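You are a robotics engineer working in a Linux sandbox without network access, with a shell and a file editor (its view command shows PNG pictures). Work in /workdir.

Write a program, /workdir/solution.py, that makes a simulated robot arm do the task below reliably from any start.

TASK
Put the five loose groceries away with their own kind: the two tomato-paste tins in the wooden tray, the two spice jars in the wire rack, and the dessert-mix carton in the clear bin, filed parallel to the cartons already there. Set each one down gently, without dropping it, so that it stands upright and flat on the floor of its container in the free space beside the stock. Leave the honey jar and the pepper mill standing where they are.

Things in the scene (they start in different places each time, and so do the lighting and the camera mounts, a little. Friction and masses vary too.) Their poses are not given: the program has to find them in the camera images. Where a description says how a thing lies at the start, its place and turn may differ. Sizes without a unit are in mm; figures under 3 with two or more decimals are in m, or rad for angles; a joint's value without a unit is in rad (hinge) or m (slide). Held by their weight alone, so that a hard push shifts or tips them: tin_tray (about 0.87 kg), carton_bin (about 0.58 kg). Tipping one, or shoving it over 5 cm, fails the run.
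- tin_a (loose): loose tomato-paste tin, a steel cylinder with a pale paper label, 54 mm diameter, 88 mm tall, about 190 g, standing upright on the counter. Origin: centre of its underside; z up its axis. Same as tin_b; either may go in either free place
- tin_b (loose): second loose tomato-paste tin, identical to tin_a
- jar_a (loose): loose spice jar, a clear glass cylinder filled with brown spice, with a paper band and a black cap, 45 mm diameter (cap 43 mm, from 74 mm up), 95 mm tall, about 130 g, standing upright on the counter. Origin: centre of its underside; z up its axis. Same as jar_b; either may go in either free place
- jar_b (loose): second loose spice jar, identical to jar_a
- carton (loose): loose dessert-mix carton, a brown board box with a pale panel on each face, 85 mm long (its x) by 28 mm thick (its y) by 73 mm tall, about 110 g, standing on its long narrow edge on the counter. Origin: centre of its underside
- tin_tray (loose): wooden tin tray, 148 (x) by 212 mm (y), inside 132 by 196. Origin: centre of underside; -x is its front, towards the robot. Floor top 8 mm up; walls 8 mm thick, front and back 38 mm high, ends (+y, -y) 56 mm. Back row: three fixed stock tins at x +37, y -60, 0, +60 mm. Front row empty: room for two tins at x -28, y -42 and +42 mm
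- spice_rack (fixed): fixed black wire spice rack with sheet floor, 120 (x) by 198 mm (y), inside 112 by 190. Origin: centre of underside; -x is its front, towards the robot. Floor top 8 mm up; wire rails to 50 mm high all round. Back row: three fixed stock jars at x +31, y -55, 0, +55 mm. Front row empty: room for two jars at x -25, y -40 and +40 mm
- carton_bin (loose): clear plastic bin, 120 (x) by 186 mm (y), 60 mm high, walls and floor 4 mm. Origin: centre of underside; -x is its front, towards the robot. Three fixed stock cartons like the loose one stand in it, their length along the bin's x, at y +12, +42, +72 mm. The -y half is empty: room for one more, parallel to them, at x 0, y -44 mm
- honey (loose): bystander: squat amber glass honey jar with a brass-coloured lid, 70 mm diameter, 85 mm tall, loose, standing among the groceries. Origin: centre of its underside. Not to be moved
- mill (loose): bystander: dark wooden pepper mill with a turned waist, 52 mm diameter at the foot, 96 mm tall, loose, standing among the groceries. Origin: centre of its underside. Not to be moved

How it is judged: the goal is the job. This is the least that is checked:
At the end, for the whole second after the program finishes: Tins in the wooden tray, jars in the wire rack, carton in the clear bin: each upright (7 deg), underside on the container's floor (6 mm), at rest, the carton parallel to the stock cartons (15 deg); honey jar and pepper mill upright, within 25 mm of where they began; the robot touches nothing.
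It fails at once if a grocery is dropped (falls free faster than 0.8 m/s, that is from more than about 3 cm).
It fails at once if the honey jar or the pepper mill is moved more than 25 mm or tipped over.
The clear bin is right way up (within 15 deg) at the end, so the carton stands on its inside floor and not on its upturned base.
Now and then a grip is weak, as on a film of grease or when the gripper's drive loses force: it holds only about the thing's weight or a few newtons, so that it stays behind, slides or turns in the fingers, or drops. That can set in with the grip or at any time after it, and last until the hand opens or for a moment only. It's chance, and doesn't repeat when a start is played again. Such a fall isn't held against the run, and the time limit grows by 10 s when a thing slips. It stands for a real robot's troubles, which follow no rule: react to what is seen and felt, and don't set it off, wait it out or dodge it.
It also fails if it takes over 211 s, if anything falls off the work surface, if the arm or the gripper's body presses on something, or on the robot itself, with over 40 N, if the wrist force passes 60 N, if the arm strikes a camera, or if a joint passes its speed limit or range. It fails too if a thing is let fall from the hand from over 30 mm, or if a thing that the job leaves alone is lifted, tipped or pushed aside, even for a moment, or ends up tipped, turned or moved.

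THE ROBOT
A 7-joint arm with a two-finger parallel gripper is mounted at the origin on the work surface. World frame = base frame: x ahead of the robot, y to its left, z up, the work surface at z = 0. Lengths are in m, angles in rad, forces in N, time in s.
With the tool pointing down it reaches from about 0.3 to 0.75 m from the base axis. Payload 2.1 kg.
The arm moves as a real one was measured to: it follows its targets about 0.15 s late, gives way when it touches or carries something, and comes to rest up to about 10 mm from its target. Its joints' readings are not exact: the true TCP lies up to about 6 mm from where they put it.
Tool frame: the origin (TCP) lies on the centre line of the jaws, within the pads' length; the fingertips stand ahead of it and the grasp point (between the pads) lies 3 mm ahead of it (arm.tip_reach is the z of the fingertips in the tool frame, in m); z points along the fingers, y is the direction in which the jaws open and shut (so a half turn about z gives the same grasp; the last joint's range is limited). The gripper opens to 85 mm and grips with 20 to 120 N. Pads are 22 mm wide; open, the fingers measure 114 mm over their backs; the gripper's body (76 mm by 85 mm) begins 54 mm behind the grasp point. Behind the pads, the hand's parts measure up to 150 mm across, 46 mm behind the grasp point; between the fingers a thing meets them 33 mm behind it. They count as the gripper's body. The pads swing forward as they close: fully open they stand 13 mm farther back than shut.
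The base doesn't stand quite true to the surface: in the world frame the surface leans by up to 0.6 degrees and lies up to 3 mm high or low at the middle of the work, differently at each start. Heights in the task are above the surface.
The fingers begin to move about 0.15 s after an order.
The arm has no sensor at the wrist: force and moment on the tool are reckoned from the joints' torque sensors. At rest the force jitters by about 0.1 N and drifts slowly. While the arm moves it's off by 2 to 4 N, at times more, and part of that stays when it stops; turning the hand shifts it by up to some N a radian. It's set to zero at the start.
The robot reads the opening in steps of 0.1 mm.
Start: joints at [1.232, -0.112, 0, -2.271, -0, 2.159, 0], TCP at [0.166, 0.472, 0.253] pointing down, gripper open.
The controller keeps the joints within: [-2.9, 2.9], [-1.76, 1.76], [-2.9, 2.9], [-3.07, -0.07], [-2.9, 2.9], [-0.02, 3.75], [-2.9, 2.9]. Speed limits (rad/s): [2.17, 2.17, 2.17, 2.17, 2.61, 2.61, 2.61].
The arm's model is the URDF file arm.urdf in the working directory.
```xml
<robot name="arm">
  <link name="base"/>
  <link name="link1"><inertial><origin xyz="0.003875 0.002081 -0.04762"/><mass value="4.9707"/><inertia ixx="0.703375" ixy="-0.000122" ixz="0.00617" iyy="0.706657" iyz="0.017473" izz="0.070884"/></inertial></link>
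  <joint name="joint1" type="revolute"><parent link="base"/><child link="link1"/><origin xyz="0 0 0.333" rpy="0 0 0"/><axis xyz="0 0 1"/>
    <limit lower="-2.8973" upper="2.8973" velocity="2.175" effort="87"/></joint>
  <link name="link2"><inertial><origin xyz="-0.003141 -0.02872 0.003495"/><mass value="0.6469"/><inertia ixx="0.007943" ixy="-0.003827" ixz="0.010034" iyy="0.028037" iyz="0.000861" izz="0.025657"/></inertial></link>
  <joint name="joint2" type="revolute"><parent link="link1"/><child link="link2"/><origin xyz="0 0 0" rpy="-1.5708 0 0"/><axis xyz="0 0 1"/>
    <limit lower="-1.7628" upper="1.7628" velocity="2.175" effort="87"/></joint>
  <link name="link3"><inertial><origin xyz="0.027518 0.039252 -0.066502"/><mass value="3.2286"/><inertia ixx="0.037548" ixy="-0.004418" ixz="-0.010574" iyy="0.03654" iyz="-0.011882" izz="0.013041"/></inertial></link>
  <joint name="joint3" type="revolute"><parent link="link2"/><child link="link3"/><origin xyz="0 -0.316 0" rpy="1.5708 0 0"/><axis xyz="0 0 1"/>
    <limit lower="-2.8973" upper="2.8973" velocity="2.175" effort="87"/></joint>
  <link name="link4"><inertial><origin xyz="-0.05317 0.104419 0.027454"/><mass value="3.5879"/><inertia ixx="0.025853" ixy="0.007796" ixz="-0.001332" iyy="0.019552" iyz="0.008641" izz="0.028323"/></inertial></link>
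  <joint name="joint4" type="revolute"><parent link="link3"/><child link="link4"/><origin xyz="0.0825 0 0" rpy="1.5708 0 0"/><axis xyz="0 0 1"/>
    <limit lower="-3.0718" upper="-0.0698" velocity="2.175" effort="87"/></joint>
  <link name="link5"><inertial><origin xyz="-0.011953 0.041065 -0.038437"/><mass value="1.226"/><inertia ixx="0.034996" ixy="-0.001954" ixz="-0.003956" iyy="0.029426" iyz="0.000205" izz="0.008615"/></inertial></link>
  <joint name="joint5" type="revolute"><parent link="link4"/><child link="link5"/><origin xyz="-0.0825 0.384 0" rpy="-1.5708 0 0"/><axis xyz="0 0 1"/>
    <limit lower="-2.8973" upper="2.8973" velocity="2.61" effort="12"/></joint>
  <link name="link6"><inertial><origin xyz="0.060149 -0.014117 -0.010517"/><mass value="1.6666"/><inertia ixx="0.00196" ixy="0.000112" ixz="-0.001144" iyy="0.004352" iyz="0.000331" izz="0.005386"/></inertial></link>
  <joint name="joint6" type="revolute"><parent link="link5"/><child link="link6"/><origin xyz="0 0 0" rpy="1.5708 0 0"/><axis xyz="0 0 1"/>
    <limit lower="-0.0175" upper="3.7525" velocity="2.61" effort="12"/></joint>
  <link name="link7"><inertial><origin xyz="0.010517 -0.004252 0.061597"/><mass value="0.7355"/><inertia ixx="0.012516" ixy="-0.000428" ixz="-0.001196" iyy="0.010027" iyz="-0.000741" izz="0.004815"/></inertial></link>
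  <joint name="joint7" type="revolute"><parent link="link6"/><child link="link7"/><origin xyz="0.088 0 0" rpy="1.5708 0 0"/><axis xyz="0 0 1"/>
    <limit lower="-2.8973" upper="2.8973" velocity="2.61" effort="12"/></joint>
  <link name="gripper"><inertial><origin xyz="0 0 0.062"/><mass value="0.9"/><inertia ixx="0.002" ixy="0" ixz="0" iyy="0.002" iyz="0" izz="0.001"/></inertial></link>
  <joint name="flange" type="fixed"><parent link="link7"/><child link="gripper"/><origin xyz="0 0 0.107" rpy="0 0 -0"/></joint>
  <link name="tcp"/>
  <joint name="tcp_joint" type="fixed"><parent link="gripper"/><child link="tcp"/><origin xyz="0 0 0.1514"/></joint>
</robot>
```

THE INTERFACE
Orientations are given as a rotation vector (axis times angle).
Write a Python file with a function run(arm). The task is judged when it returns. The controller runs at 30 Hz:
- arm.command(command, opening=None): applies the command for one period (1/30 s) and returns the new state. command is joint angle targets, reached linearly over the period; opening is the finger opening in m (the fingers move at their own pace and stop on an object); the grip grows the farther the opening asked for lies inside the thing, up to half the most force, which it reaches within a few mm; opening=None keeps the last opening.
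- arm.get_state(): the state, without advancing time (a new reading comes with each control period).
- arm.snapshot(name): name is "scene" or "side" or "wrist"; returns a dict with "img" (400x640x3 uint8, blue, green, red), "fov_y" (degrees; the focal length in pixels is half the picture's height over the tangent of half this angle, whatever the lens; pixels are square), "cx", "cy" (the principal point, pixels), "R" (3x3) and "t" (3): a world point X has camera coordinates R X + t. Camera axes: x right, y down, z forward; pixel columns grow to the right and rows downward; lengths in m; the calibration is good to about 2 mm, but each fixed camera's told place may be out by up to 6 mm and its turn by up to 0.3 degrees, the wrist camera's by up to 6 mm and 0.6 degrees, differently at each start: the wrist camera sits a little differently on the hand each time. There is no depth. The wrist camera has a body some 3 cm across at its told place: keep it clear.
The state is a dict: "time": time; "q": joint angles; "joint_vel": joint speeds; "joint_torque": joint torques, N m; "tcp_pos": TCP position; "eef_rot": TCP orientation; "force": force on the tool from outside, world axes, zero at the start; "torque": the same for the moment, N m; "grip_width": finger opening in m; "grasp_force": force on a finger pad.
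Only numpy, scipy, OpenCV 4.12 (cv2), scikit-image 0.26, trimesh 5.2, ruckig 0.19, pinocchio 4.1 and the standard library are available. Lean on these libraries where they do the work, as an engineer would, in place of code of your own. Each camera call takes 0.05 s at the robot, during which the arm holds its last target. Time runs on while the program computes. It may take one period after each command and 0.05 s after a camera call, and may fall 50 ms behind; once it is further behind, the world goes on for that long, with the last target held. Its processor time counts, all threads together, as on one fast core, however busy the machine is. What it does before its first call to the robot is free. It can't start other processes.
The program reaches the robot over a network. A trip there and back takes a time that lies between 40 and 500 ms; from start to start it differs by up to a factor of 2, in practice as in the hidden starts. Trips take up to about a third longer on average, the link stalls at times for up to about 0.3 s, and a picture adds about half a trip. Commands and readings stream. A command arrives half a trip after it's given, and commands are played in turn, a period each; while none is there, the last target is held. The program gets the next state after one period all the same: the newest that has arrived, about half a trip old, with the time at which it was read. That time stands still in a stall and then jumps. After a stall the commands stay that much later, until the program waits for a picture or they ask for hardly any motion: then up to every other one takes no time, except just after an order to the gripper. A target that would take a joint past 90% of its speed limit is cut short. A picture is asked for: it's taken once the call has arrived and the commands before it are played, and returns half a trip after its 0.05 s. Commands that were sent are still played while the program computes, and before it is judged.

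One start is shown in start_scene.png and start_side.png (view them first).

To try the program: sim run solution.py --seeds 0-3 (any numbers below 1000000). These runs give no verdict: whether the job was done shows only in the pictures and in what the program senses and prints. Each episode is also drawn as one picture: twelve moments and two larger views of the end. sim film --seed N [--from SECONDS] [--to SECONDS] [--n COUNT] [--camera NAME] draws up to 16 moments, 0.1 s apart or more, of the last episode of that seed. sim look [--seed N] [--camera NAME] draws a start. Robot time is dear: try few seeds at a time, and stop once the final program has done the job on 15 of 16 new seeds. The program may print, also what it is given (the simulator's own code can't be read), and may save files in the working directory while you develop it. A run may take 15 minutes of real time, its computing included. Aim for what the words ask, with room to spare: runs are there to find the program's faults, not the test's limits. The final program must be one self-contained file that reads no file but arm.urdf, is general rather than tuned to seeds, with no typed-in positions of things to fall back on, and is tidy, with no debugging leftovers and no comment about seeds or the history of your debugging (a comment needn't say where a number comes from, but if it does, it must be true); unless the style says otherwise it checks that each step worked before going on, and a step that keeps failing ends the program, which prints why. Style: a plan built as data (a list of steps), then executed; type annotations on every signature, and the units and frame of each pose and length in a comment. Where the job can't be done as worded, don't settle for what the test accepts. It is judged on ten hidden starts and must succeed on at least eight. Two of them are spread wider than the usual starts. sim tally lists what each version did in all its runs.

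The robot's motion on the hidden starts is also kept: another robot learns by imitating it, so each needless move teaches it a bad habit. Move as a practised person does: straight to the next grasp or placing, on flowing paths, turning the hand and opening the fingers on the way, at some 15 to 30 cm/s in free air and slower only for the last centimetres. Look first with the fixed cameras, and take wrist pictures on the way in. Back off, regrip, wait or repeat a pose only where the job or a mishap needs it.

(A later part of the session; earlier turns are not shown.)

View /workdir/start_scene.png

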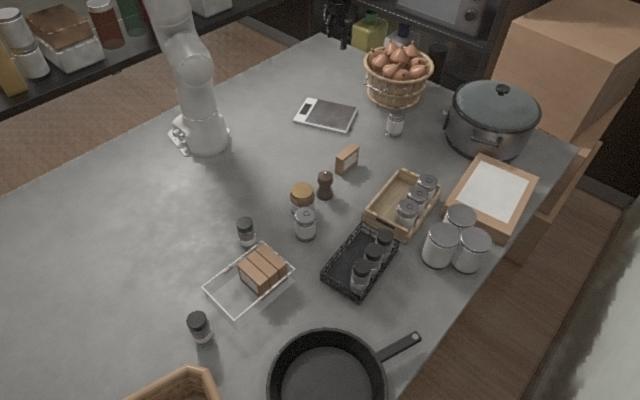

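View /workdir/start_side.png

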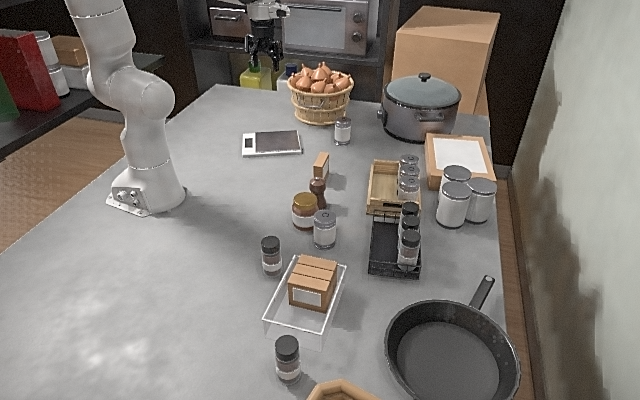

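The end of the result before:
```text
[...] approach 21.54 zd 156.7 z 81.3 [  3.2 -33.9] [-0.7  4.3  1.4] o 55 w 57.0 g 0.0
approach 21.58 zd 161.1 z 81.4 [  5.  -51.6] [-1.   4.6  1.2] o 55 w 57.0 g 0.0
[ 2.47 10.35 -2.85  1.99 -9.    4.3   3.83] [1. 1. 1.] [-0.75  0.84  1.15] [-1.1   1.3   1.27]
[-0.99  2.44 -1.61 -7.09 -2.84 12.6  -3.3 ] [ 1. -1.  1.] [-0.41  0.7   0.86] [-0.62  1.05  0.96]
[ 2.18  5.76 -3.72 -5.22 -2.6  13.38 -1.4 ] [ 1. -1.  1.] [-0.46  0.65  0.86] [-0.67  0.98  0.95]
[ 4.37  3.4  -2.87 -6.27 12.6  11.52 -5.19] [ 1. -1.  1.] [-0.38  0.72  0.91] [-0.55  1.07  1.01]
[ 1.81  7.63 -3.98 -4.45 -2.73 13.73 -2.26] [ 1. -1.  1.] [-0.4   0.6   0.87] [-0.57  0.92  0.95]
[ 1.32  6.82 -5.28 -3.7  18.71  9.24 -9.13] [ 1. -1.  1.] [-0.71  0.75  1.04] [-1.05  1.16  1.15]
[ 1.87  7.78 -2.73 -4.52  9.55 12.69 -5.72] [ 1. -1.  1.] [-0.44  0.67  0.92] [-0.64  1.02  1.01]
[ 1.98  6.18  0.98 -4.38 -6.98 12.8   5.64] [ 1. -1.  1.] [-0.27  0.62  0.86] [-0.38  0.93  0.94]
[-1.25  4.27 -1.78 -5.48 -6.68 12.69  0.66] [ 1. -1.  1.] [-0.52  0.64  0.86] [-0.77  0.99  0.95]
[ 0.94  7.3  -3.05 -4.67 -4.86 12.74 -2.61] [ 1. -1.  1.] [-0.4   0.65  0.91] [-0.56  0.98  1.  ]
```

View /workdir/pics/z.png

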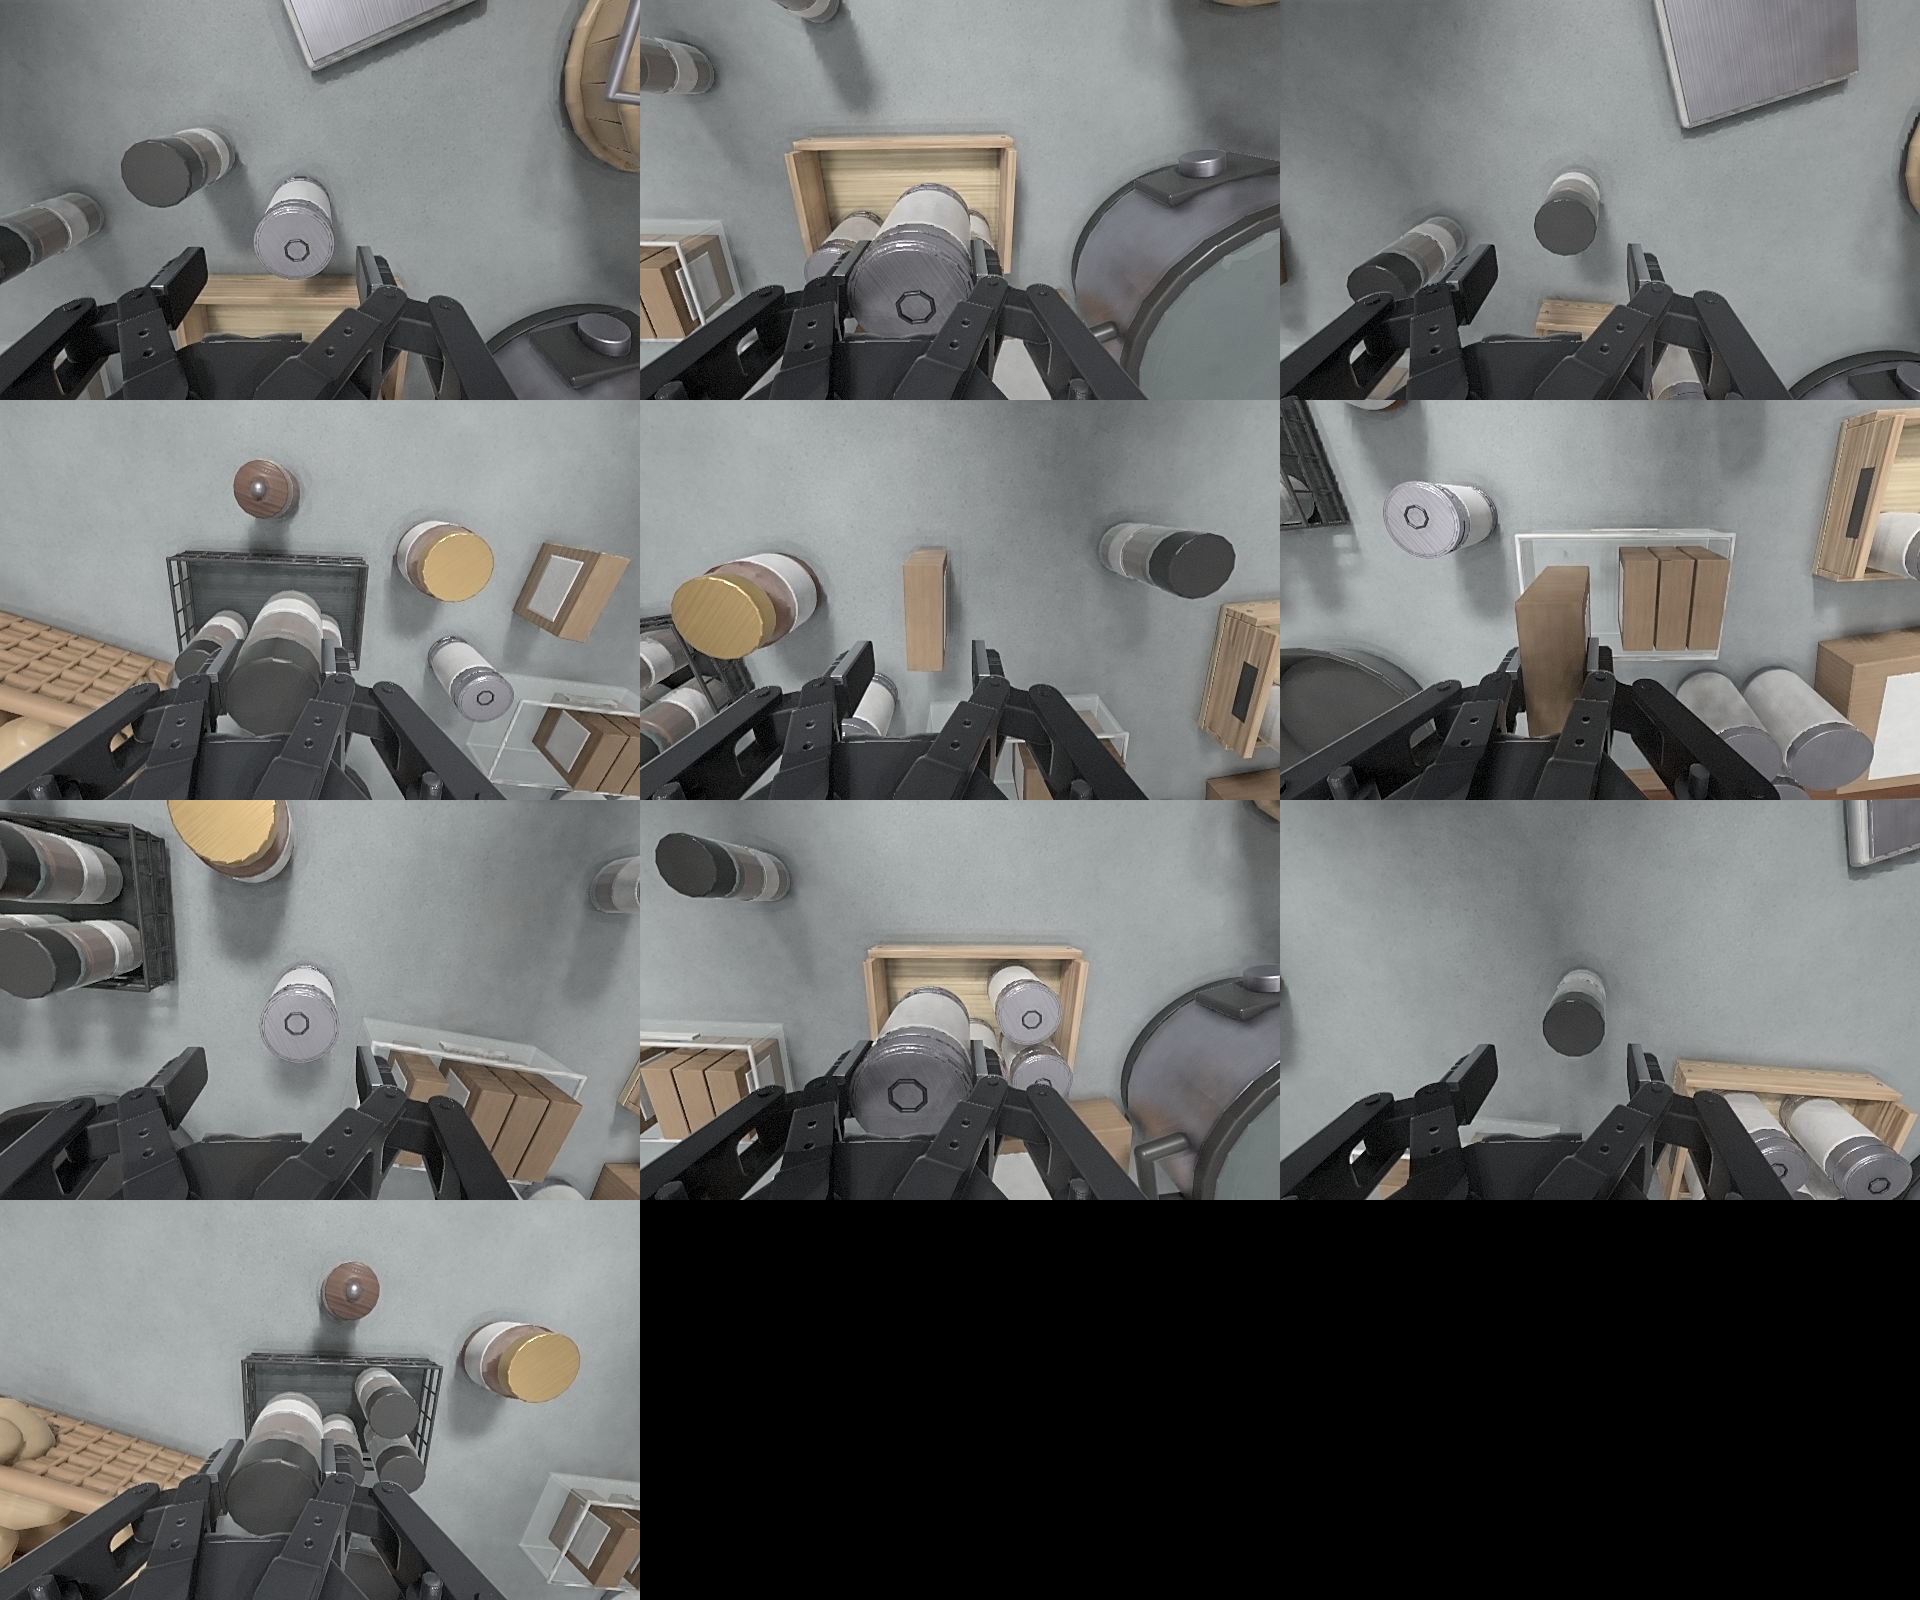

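```bash
cd /workdir; python3 - <<'E'
s=open('dev/p1.py').read()
def rep(a,b):
    global s
    assert a in s,a
    s=s.replace(a,b)
rep('from collections import deque\n','from collections import Counter\n')
rep('import dataclass, field','import dataclass')
rep('''class GiveUp(Exception):
    """The job cannot be finished."""''','''class Lost(Mishap):
    """The step's grocery is not where it was thought to be."""


class GiveUp(Exception):
    """The job cannot be finished."""''')
rep('''    """One picture with its camera's told pose."""''','''    """One picture, with its camera's told pose and the joint readings q (rad) when it was taken."""''')
rep('''shot: dict[str, Any]) -> None:
        self.name = name
''','''shot: dict[str, Any], q: Array) -> None:
        self.name, self.q = name, q
''')
a=s.index('        self.image = shot');b=s.index('    def project')
s=s[:a]+'''        pose = camera_pose(shot)
        self.axes, self.eye = pose[:3, :3], pose[:3, 3]  # world; eye in m
        self.matrix = lens @ self.axes.T
        self.log = np.log(cv2.GaussianBlur(shot["img"].astype(np.float32), (3, 3), 0.6) + 10)

'''+s[b:]
rep('class View:','''def camera_pose(shot: dict[str, Any]) -> Array:
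    """The told world pose of the camera that took a picture."""
    return pin.SE3(np.array(shot["R"]), np.array(shot["t"])).inverse().homogeneous


class View:''')
rep('''    def outline(self, shape: Shape, pose: Array, screens: Sequence[tuple[Shape, Array]] = ())''','''    def sees(self, points: Array, screens: Sequence[Body]) -> Array:
        """Which world points (m) no screen hides."""
        pixels, seen = self.project(points), np.ones(len(points), bool)
        for shape, pose in screens:
            box = self.project(apply(pose, shape.corners))
            behind = seen & ((pixels > box.min(0)) & (pixels < box.max(0))).all(1)
            if behind.any():
                seen[behind] = ~shape.hides(unapply(pose, self.eye), unapply(pose, points[behind]))
        return seen

    def outline(self, shape: Shape, pose: Array, screens: Sequence[Body] = ())''')
a=s.index('        seen = length > 0.3');b=s.index('        return points[seen], along')
s=s[:a]+'        seen = (length > 0.3 * length.max()) & self.sees(points, screens)\n'+s[b:]
rep('''        pixels = self.project(points)
        along = self.project(points + 0.001 * tangents) - pixels''','''        along = self.project(points + 0.001 * tangents) - self.project(points)''')
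rep('def match(self, shape: Shape, pose: Array, shifts','def match(self, shape: Shape, pose: Array, screens: Sequence[Body], shifts')
rep('''        points, normals = self.outline(shape, pose)
        hopeful''','''        points, normals = self.outline(shape, pose, screens)
        seen = self.sees(skin, screens)
        if not (seen.any() and len(points)):
            return np.zeros(len(shifts))
        skin, colours = skin[seen], colours[seen]
        hopeful''')
rep('return np.maximum(score, 0)\n','return np.maximum(score, 0) * np.sqrt(seen.mean())\n')
s=s.replace('Sequence[tuple[Shape, Array]]','Sequence[Body]')
rep('# Layers of the round','Body = tuple[Shape, Array]  # a shape and its world pose\n\n# Layers of the round')
a=s.index('@lru_cache\ndef hand_shape');b=s.index('# ------',a)
s=s[:a]+'''@lru_cache
def hand_shape(opening: float) -> Shape:
    """Boxes round the fingers at an opening in m, their linkage, the body, camera and wrist; tool frame."""
    pad, back, tip = opening / 2 - 0.001, opening / 2 + 0.015, fingertip(opening)
    boxes = [((-0.012, pad, -0.043), (0.012, back, tip)),
             ((-0.012, -back, -0.043), (0.012, -pad, tip)),
             ((-0.02, -back - 0.012, -0.043), (0.02, back + 0.012, -0.03)),
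             ((-0.02, -0.075, -0.1), (0.02, 0.075, -0.043)),
             ((-0.038, -0.043, -0.15), (0.038, 0.043, -0.051)),
             ((-0.1, -0.042, -0.14), (-0.061, -0.003, -0.101)),
             ((-0.055, -0.055, -0.25), (0.055, 0.055, -0.15))]
    return Shape([Part(low, high, "black") for low, high in boxes])


# The ways a grocery can rest, as turns from upright. A quarter turn back about the level y axis
# leads to the posture given in RIGHTED, and adds the yaw (rad) given there.
TIPPED = turned([0, np.pi / 2, 0])
POSTURES = {"upright": np.eye(4), "tipped": TIPPED, "flat": TIPPED @ planar(yaw=np.pi / 2) @ TIPPED}
RIGHTED = {"tipped": ("upright", 0.0), "flat": ("tipped", np.pi / 2)}


def extent(kind: str, posture: str) -> Array:
    """Size (m) of a resting thing along the axes of the level frame under its centre."""
    return np.abs(POSTURES[posture][:3, :3]) @ SHAPES[kind].size


def resting(kind: str, posture: str) -> Array:
    """Pose of a resting thing in the level frame on the floor under its centre."""
    return planar(z=extent(kind, posture)[2] / 2) @ POSTURES[posture] @ planar(z=-SHAPES[kind].size[2] / 2)


'''+s[b:]
open('dev/p1.py','w').write(s)

s=open('dev/p2.py').read()
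kin=s[s.index('class Kinematics'):s.index('class Scene')]
open('dev/p2.py','w').write('''# ---------------------------------------------------------------- finding and tracking the things

@dataclass(eq=False)
class Thing:
    """Something that rests on the counter or on a container's floor."""
    kind: str
    posture: str = "upright"
    floor: float = 0.0        # m above the counter at which it rests
    slot: int | None = None   # the free place of its container in which it has been put
    sighted: bool = False     # the wrist camera has seen it where it now is

    @property
    def shape(self) -> Shape:
        return SHAPES[self.kind]

    @property
    def width(self) -> float:
        """Its size (m) between the jaws."""
        return float(extent(self.kind, self.posture)[1])


class Sighting(NamedTuple):
    """A thing's possible whereabouts, and how much the pictures speak for them."""
    score: float
    kind: str
    posture: str
    place: Array  # x, y (m) and yaw (rad), world


'''+kin+'''class Scene:
    """Kalman filter over the things' places and the errors of cameras, joint readings and counter."""
    CAMERA = {"scene": slice(0, 6), "side": slice(6, 12), "wrist": slice(12, 18)}  # twists (m, rad), camera axes
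    JOINTS = slice(18, 25)   # rad, true angle less reading
    COUNTER = slice(25, 28)  # its world z (m) at x = 0.5 m, y = 0, and its slopes along x and y

    def __init__(self, kinematics: Kinematics, things: Sequence[Thing]) -> None:
        self.kinematics, self.things = kinematics, things
        self.located: list[Thing] = []  # those that rest at a known place
        spread = np.r_[[0.003] * 15, [0.005] * 3, [0.005] * 4, 0.015, 0.01, 0.02,
                       0.002, 0.005, 0.005, [1.0] * 3 * len(things)]
        self.mean, self.covariance = np.zeros(len(spread)), np.diag(spread ** 2)

    def _rows(self, thing: Thing) -> slice:
        first = self.COUNTER.stop + 3 * self.things.index(thing)
        return slice(first, first + 3)

    def place(self, thing: Thing) -> Array:
        """A thing's x, y (m) and yaw (rad), world."""
        return self.mean[self._rows(thing)].copy()

    def put(self, thing: Thing, place: Array, doubt: float) -> None:
        """Start a thing afresh at x, y (m) and yaw (rad), world, uncertain by doubt in m."""
        rows = self._rows(thing)
        self.mean[rows] = place
        self.covariance[rows] = self.covariance[:, rows] = 0
        self.covariance[rows, rows] = np.diag(np.square([doubt, doubt, 15 * doubt]))
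        self.located = self.others(thing)
        thing.floor, thing.sighted = float(self.floor(np.r_[place[:2], 0])), False
        self.located.append(thing)

    def others(self, thing: Thing | None) -> list[Thing]:
        return [other for other in self.located if other is not thing]

    def floor(self, points: Array) -> Array:
        """Height (m) above the counter of the floor under world points (m)."""
        height = np.zeros(points.shape[:-1])
        for thing in self.located:
            if thing.kind in CONTAINERS:
                inside = (np.abs(unapply(self.pose(thing), points)) < thing.shape.size / 2)[..., :2].all(-1)
                height = np.where(inside, CONTAINERS[thing.kind], height)
        return height

    def ground(self, place: Array, floor: float = 0.0) -> Array:
        """World pose of the level frame at x, y (m) and yaw (rad), floor m above the counter."""
        x, y, yaw = place
        return planar(x, y, self.mean[self.COUNTER] @ [1, x - 0.5, y] + floor, yaw)

    def pose(self, thing: Thing) -> Array:
        """A resting thing's world pose."""
        return self.ground(self.place(thing), thing.floor) @ resting(thing.kind, thing.posture)

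    def hand(self, q: Array) -> Array:
        """True world pose of the TCP at joint readings q (rad)."""
        return self.kinematics.pose(q + self.mean[self.JOINTS])

    def clearance(self, points: Array, thing: Thing) -> float:
        """Least distance (m, at most 0.03) of world points from everything but the given thing."""
        least = 0.03
        for other in self.others(thing):
            local = unapply(self.pose(other), points)
            near = (np.abs(local - other.shape.centre) < other.shape.size / 2 + least).all(1)
            least = other.shape.distance(local[near]).min(initial=least)
        return least

    def _distortion(self, view: View, pivot: Array) -> Array:
        """Matrix from the state to the twist about a world pivot (m) by which a view misplaces things."""
        matrix = np.zeros((6, len(self.mean)))
        matrix[:, self.CAMERA[view.name]] = -lever(pivot - view.eye) @ np.kron(np.eye(2), view.axes)
        if view.name == "wrist":
            tcp = self.kinematics.pose(view.q)[:3, 3]
            matrix[:, self.JOINTS] = -lever(pivot - tcp) @ self.kinematics.jacobian(view.q)
        return matrix

    def apparent(self, view: View, shape: Shape, pose: Array) -> Body:
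        """A shape with the world pose at which it appears in a view."""
        pivot = apply(pose, shape.centre)
        return shape, twisted(pose, self._distortion(view, pivot) @ self.mean, pivot)

    def bodies(self, view: View, things: Iterable[Thing]) -> list[Body]:
        """Resting things as they appear in a view."""
        return [self.apparent(view, thing.shape, self.pose(thing)) for thing in things]

    def _update(self, view: View, pivot: Array, matrix: Array, fit: Fit, rough: float) -> bool:
        """Take in a fit unless it is implausible; rough scales the error allowed for the model."""
        sight = pivot - view.eye
        noise = 4 * fit.covariance + rough ** 2 * np.diag([0.0005 ** 2] * 3 + [0.05 ** 2] * 2 + [0.005 ** 2])
        noise[:3, :3] += rough ** 2 * (0.015 ** 2 * np.outer(sight, sight) + 0.0007 ** 2 * (sight @ sight) * np.eye(3))
        trust = np.linalg.inv(matrix @ self.covariance @ matrix.T + noise)
        if fit.support < 0.35 or fit.twist @ trust @ fit.twist > 25:
            return False
        gain = self.covariance @ matrix.T @ trust
        self.mean += gain @ fit.twist
        self.covariance -= gain @ matrix @ self.covariance
        self.covariance = (self.covariance + self.covariance.T) / 2
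        return True

    def measure(self, view: View, thing: Thing, screens: Sequence[Body]) -> float:
        """Look for a thing where it is expected and learn from it; returns the share of its outline found."""
        shape, pose = self.apparent(view, thing.shape, self.pose(thing))
        pivot = apply(pose, shape.centre)
        if not view.contains(view.project(pivot)):
            return 0.0
        matrix = self._distortion(view, pivot)
        matrix[[0, 1, 5], self._rows(thing)] = np.eye(3)
        matrix[2:5, self.COUNTER] = [[1, pivot[0] - 0.5, pivot[1]], [0, 0, 1], [0, -1, 0]]
        if shape.round.all() and thing.posture == "upright":
            matrix[5] = 0
        doubt = np.sqrt(np.diag(matrix @ self.covariance @ matrix.T))
        pixel = np.linalg.norm(pivot - view.eye) / view.focal  # m
        shifts = lattice(np.clip(3 * doubt[:3].max(), 0.005, 0.02), 0.8 * pixel, view.axes.T[:2])
        fit = fit_outline(view, shape, pose, screens, shifts, np.array([0.01, 0.01, 0.01, 0.01, 0.01, 0.1]))
        rough = 3.0 if thing.kind in BYSTANDERS else 1.0
        return fit.support if fit and self._update(view, pivot, matrix, fit, rough) else 0.0

    def observe(self, view: View, screens: Sequence[Body] = ()) -> list[Thing]:
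        """Measure all located things, allowing for each other and for screens; returns those clearly seen."""
        bodies = self.bodies(view, self.located)
        return [thing for i, thing in enumerate(self.located)
                if self.measure(view, thing, [*screens, *bodies[:i], *bodies[i + 1:]]) > 0.55]

    def measure_pads(self, view: View) -> None:
        """Learn how the wrist camera sits on the hand from where it sees the open pads."""
        shape, pose = self.apparent(view, OPEN_PADS, self.hand(view.q))
        pivot = apply(pose, shape.centre)
        matrix = self._distortion(view, pivot)
        matrix[:, self.JOINTS] = 0
        fit = fit_outline(view, shape, pose, [], lattice(0.008, 0.001, view.axes.T), np.repeat([0.005, 0.01], 3))
        if fit:
            self._update(view, pivot, matrix, fit, 1.7)

    def search(self, views: Sequence[View], kind: str, posture: str = "upright") -> list[Sighting]:
        """The few places within the arm's reach where the views look most like a kind of thing."""
        shape = SHAPES[kind]
        if kind in CONTAINERS:
            step, yaws = 0.008, np.linspace(-0.72, 0.72, 13)  # m, rad: fronts are towards the robot
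        elif posture == "upright":
            step, yaws = 0.005, np.radians([0] if shape.round.all() else range(0, 180, 15))
        else:
            step, yaws = 0.005, np.radians(range(0, 360, 15))
        x, y = np.mgrid[0.15:0.8:step, -0.6:0.6:step]  # m, world
        spots = np.stack([x, y, 0 * x], -1)
        spots[..., 2] = self.floor(spots)
        reached = (np.hypot(x, y) > 0.26) & (np.hypot(x, y) < 0.82)
        scores = np.zeros((len(yaws), len(views), *x.shape), np.float32)
        for band in range(4):
            tile = reached & (np.floor((y + 0.6) / 0.3) == band)
            middle = spots[tile].mean(0) * [1, 1, 0]
            shifts = spots[tile] - middle
            for (i, yaw), (j, view) in itertools.product(enumerate(yaws), enumerate(views)):
                pose = self.ground(middle + UP * yaw) @ resting(kind, posture)
                scores[i, j][tile] = view.match(*self.apparent(view, shape, pose), [], shifts)
        # The cameras disagree by some mm, so each may offer its best score from a neighbouring spot.
        total = (0.8 * ndimage.maximum_filter(scores, (1, 1, 3, 3)) + 0.2 * scores).mean(1)
        best = total.max(0)
        peaks = np.argsort(-best * (best == ndimage.maximum_filter(best, 7)), axis=None)[:8]
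        places = np.stack([x, y, yaws[total.argmax(0)]], -1).reshape(-1, 3)
        return [Sighting(best.flat[i], kind, posture, places[i]) for i in peaks]

    def review(self, views: Sequence[View], sighting: Sighting) -> Sighting:
        """Score a sighting closely, allowing for the located things that hide it or stand in its place."""
        shape, floor = SHAPES[sighting.kind], float(self.floor(sighting.place * [1, 1, 0]))
        pose = self.ground(sighting.place, floor) @ resting(sighting.kind, sighting.posture)
        near = [t for t in self.located if np.linalg.norm((self.place(t) - sighting.place)[:2]) < 0.25]
        centre = apply(pose, shape.centre[None])
        if any(t.shape.distance(unapply(self.pose(t), centre))[0] < 0.3 * shape.size.min() for t in near):
            return sighting._replace(score=0.0)
        scores = [view.match(*self.apparent(view, shape, pose), self.bodies(view, near), lattice(0.006, 0.002)).max()
                  for view in views]
        return sighting._replace(score=float(np.mean(scores)))

    def accept(self, views: Sequence[View], thing: Thing, sighting: Sighting) -> None:
        """Take a sighting to be the thing, and refine its place."""
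        if sighting.score < 0.4:
            raise GiveUp(f"the cameras cannot find the {thing.kind}")
        thing.posture = sighting.posture
        self.put(thing, sighting.place, 0.01 if thing.kind in CONTAINERS else 0.005)
        for view in views:
            self.measure(view, thing, self.bodies(view, self.others(thing)))
        for view in views:
            view.explain(*self.bodies(view, [thing])[0])

    def locate_all(self, views: Sequence[View]) -> None:
        """Find the containers, then the things on the counter, always the clearest next."""
        for thing in self.things:
            if thing.kind in CONTAINERS:
                self.accept(views, thing, self.search(views, thing.kind)[0])
        missing = [thing for thing in self.things if thing not in self.located]
        pool = [self.review(views, sighting) for kind in sorted({thing.kind for thing in missing})
                for sighting in self.search(views, kind) if not self.floor(sighting.place * [1, 1, 0])]
        while missing:
            pairs = [(thing, sighting) for thing in missing for sighting in pool if sighting.kind == thing.kind]
            if not pairs:
                raise GiveUp(f"the cameras cannot find the {missing[0].kind}")
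            thing, best = max(pairs, key=lambda pair: pair[1].score)
            self.accept(views, thing, best)
            missing.remove(thing)
            pool = [self.review(views, s) if s.score and np.linalg.norm((s.place - best.place)[:2]) < 0.2 else s
                    for s in pool if any(s.kind == other.kind for other in missing)]

    def locate_again(self, views: Sequence[View], thing: Thing) -> None:
        """Find a grocery that has gone astray, however it now lies."""
        self.located = self.others(thing)
        for view in views:
            for body in self.bodies(view, self.located):
                view.explain(*body)
        postures = [p for p in POSTURES if p != "flat" or not thing.shape.round.all()]
        pool = [self.review(views, s) for posture in postures for s in self.search(views, thing.kind, posture)]
        self.accept(views, thing, max(pool, key=lambda sighting: sighting.score))
''')
s=open('dev/p1.py').read()
rep('CONTAINERS = ("tray", "rack", "bin")','CONTAINERS = {"tray": 0.008, "bin": 0.004, "rack": 0.008}  # m from the counter to the top of the floor')
open('dev/p1.py','w').write(s)
E
cat > dev/det.py <<'E'
import pickle,sys,time,os
src=open('solution.py').read() if os.path.exists('solution.py') else open('dev/p1.py').read()+open('dev/p2.py').read()
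exec(src)
def draw(img,v,items,S=2):
    im=cv2.resize(img,None,fx=S,fy=S,interpolation=cv2.INTER_CUBIC)
    for k,pose in items:
        p,_=v.outline(SHAPES[k],pose)
        c=dict(tin=(255,0,0),jar=(0,255,0),carton=(0,0,255),honey=(0,255,255),mill=(255,0,255)).get(k,(255,255,0))
        for u in v.project(p):
            if abs(u).max()<2000: cv2.circle(im,tuple(np.rint((u+.5)*S-.5).astype(int)),0,c,-1)
    return im
if __name__=='__main__':
  ims=[];K=Kinematics();oa=Scene.accept;PL=[]
  def acc(self,v,t,s): sc.append((t.kind,s.score));oa(self,v,t,s)
  Scene.accept=acc
  for s in range(int(sys.argv[1])):
    d=pickle.load(open(f'data/s{s}.pkl','rb'));t=time.process_time();sc=[]
    V=[View(n,d[n],None) for n in('scene','side')]
    S=Scene(K,[Thing(k) for k in 'tray bin rack honey mill carton jar jar tin tin'.split()])
    try:S.locate_all(V)
    except GiveUp as e:print(e)
    t=time.process_time()-t
    fa=max((S.review(V,x).score,k) for k in('jar','tin','mill','honey') for x in S.search(V,k)[:3] if not S.floor(x.place*[1,1,0]))
    lo=min(sc,key=lambda x:x[1]);print(s,'%.1f'%t,'low %s %.2f'%lo,'false %.2f %s'%fa,end=' | ' if s%3<2 else '\n')
    PL.append([S.place(t) for t in S.things])
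    im=draw(d['scene']['img'],V[0],[(t.kind,S.bodies(V[0],[t])[0][1]) for t in S.located])[160:760,240:900].copy();cv2.putText(im,str(s),(5,30),0,1,(0,0,255));ims.append((lo[1]-fa[0],im))
  ims=[i for _,i in sorted(ims,key=lambda x:x[0])]
  cv2.imwrite(f'pics/d0.png',np.vstack([np.hstack(ims[r*3:r*3+3]) for r in range(3)]));PL=np.array(PL);np.save('data/pl.npy',PL)
  print(PL[:,:3].min((0,1)),PL[:,:3].max((0,1)),PL[:,3:].min((0,1)),PL[:,3:].max((0,1)))
E
sim run dev/grab.py --seeds 24-59 > /tmp/o; python3 - <<'E'
import re,os
for s,k in re.findall(r'seed (\d+):.*?key (\d+)',open('/tmp/o').read(),re.S): os.rename(f'data/g_{k}.pkl',f'data/s{s}.pkl')
E
OMP_NUM_THREADS=1 python3 dev/det.py 60
```

View /workdir/pics/d0.png

```text
0 2.0 low mill 0.80 false 0.81 jar | 1 1.9 low rack 0.80 false 0.64 honey | 2 1.7 low tin 1.15 false 0.63 honey
3 1.7 low tray 1.22 false 0.60 jar | 4 1.8 low rack 1.02 false 1.03 jar | 5 1.9 low mill 0.85 false 0.73 tin
6 1.8 low tin 0.98 false 0.90 jar | 7 1.9 low tray 0.97 false 0.00 tin | 8 1.8 low tin 1.18 false 0.67 jar
9 1.9 low tin 1.00 false 0.63 honey | 10 1.9 low mill 0.80 false 0.97 jar | 11 1.9 low tray 1.38 false 0.89 jar
12 2.0 low tin 1.24 false 0.65 jar | 13 1.9 low tray 1.26 false 0.69 honey | 14 1.7 low tray 1.12 false 0.00 tin
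15 1.8 low tin 1.23 false 0.60 tin | 16 1.8 low rack 1.09 false 0.00 tin | 17 1.8 low rack 0.87 false 0.58 honey
18 1.9 low tray 1.34 false 0.89 jar | 19 1.9 low tin 1.18 false 0.68 jar | 20 1.9 low tin 1.02 false 0.48 honey
21 1.9 low tray 1.28 false 0.50 honey | 22 1.9 low tin 1.00 false 0.00 tin | 23 1.9 low tray 1.28 false 0.90 jar
24 1.9 low mill 1.07 false 0.72 honey | 25 1.9 low tray 1.13 false 0.00 tin | 26 1.9 low tin 0.90 false 0.71 jar
27 1.8 low tin 0.73 false 0.59 jar | 28 1.9 low tin 1.35 false 0.46 honey | 29 1.9 low tin 1.08 false 0.43 honey
30 1.9 low tin 1.03 false 0.00 tin | 31 1.9 low tin 1.03 false 0.85 jar | 32 1.9 low rack 1.08 false 0.73 tin
33 1.8 low mill 1.34 false 0.61 honey | 34 1.9 low tray 1.08 false 0.00 tin | 35 1.9 low tray 1.14 false 0.87 jar
36 1.8 low tin 1.25 false 0.00 tin | 37 1.9 low rack 0.97 false 0.52 honey | 38 1.7 low tin 1.04 false 0.88 jar
39 1.9 low tin 0.97 false 0.00 tin | 40 1.7 low mill 0.94 false 0.64 honey | 41 1.9 low tin 1.03 false 0.41 honey
42 2.0 low tray 1.29 false 0.42 honey | 43 2.0 low tray 1.24 false 0.79 honey | 44 1.9 low tin 0.98 false 0.56 honey
45 2.0 low bin 1.30 false 0.87 tin | 46 2.0 low tin 0.74 false 0.75 jar | 47 2.0 low tin 1.11 false 0.00 tin
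48 2.0 low tin 0.86 false 0.63 honey | 49 2.0 low tin 0.91 false 0.59 tin | 50 1.9 low tin 1.07 false 0.76 jar
51 1.9 low rack 0.99 false 0.54 honey | 52 1.9 low tray 1.24 false 0.78 jar | 53 1.8 low tray 1.34 false 0.87 jar
54 1.9 low rack 1.17 false 0.70 honey | the cameras cannot find the mill
55 1.9 low mill 0.35 false 0.92 jar | 56 1.8 low tin 1.11 false 0.74 jar
57 1.8 low tray 1.23 false 0.63 honey | 58 1.7 low tin 0.74 false 0.74 honey | 59 1.8 low tin 0.98 false 0.64 honey
[ 0.5006864  -0.37462095 -0.14013616] [0.7163197  0.39951694 0.14149585] [ 0.         -0.48525424 -0.10013309] [0.5908302  0.50110065 2.88062868]
```

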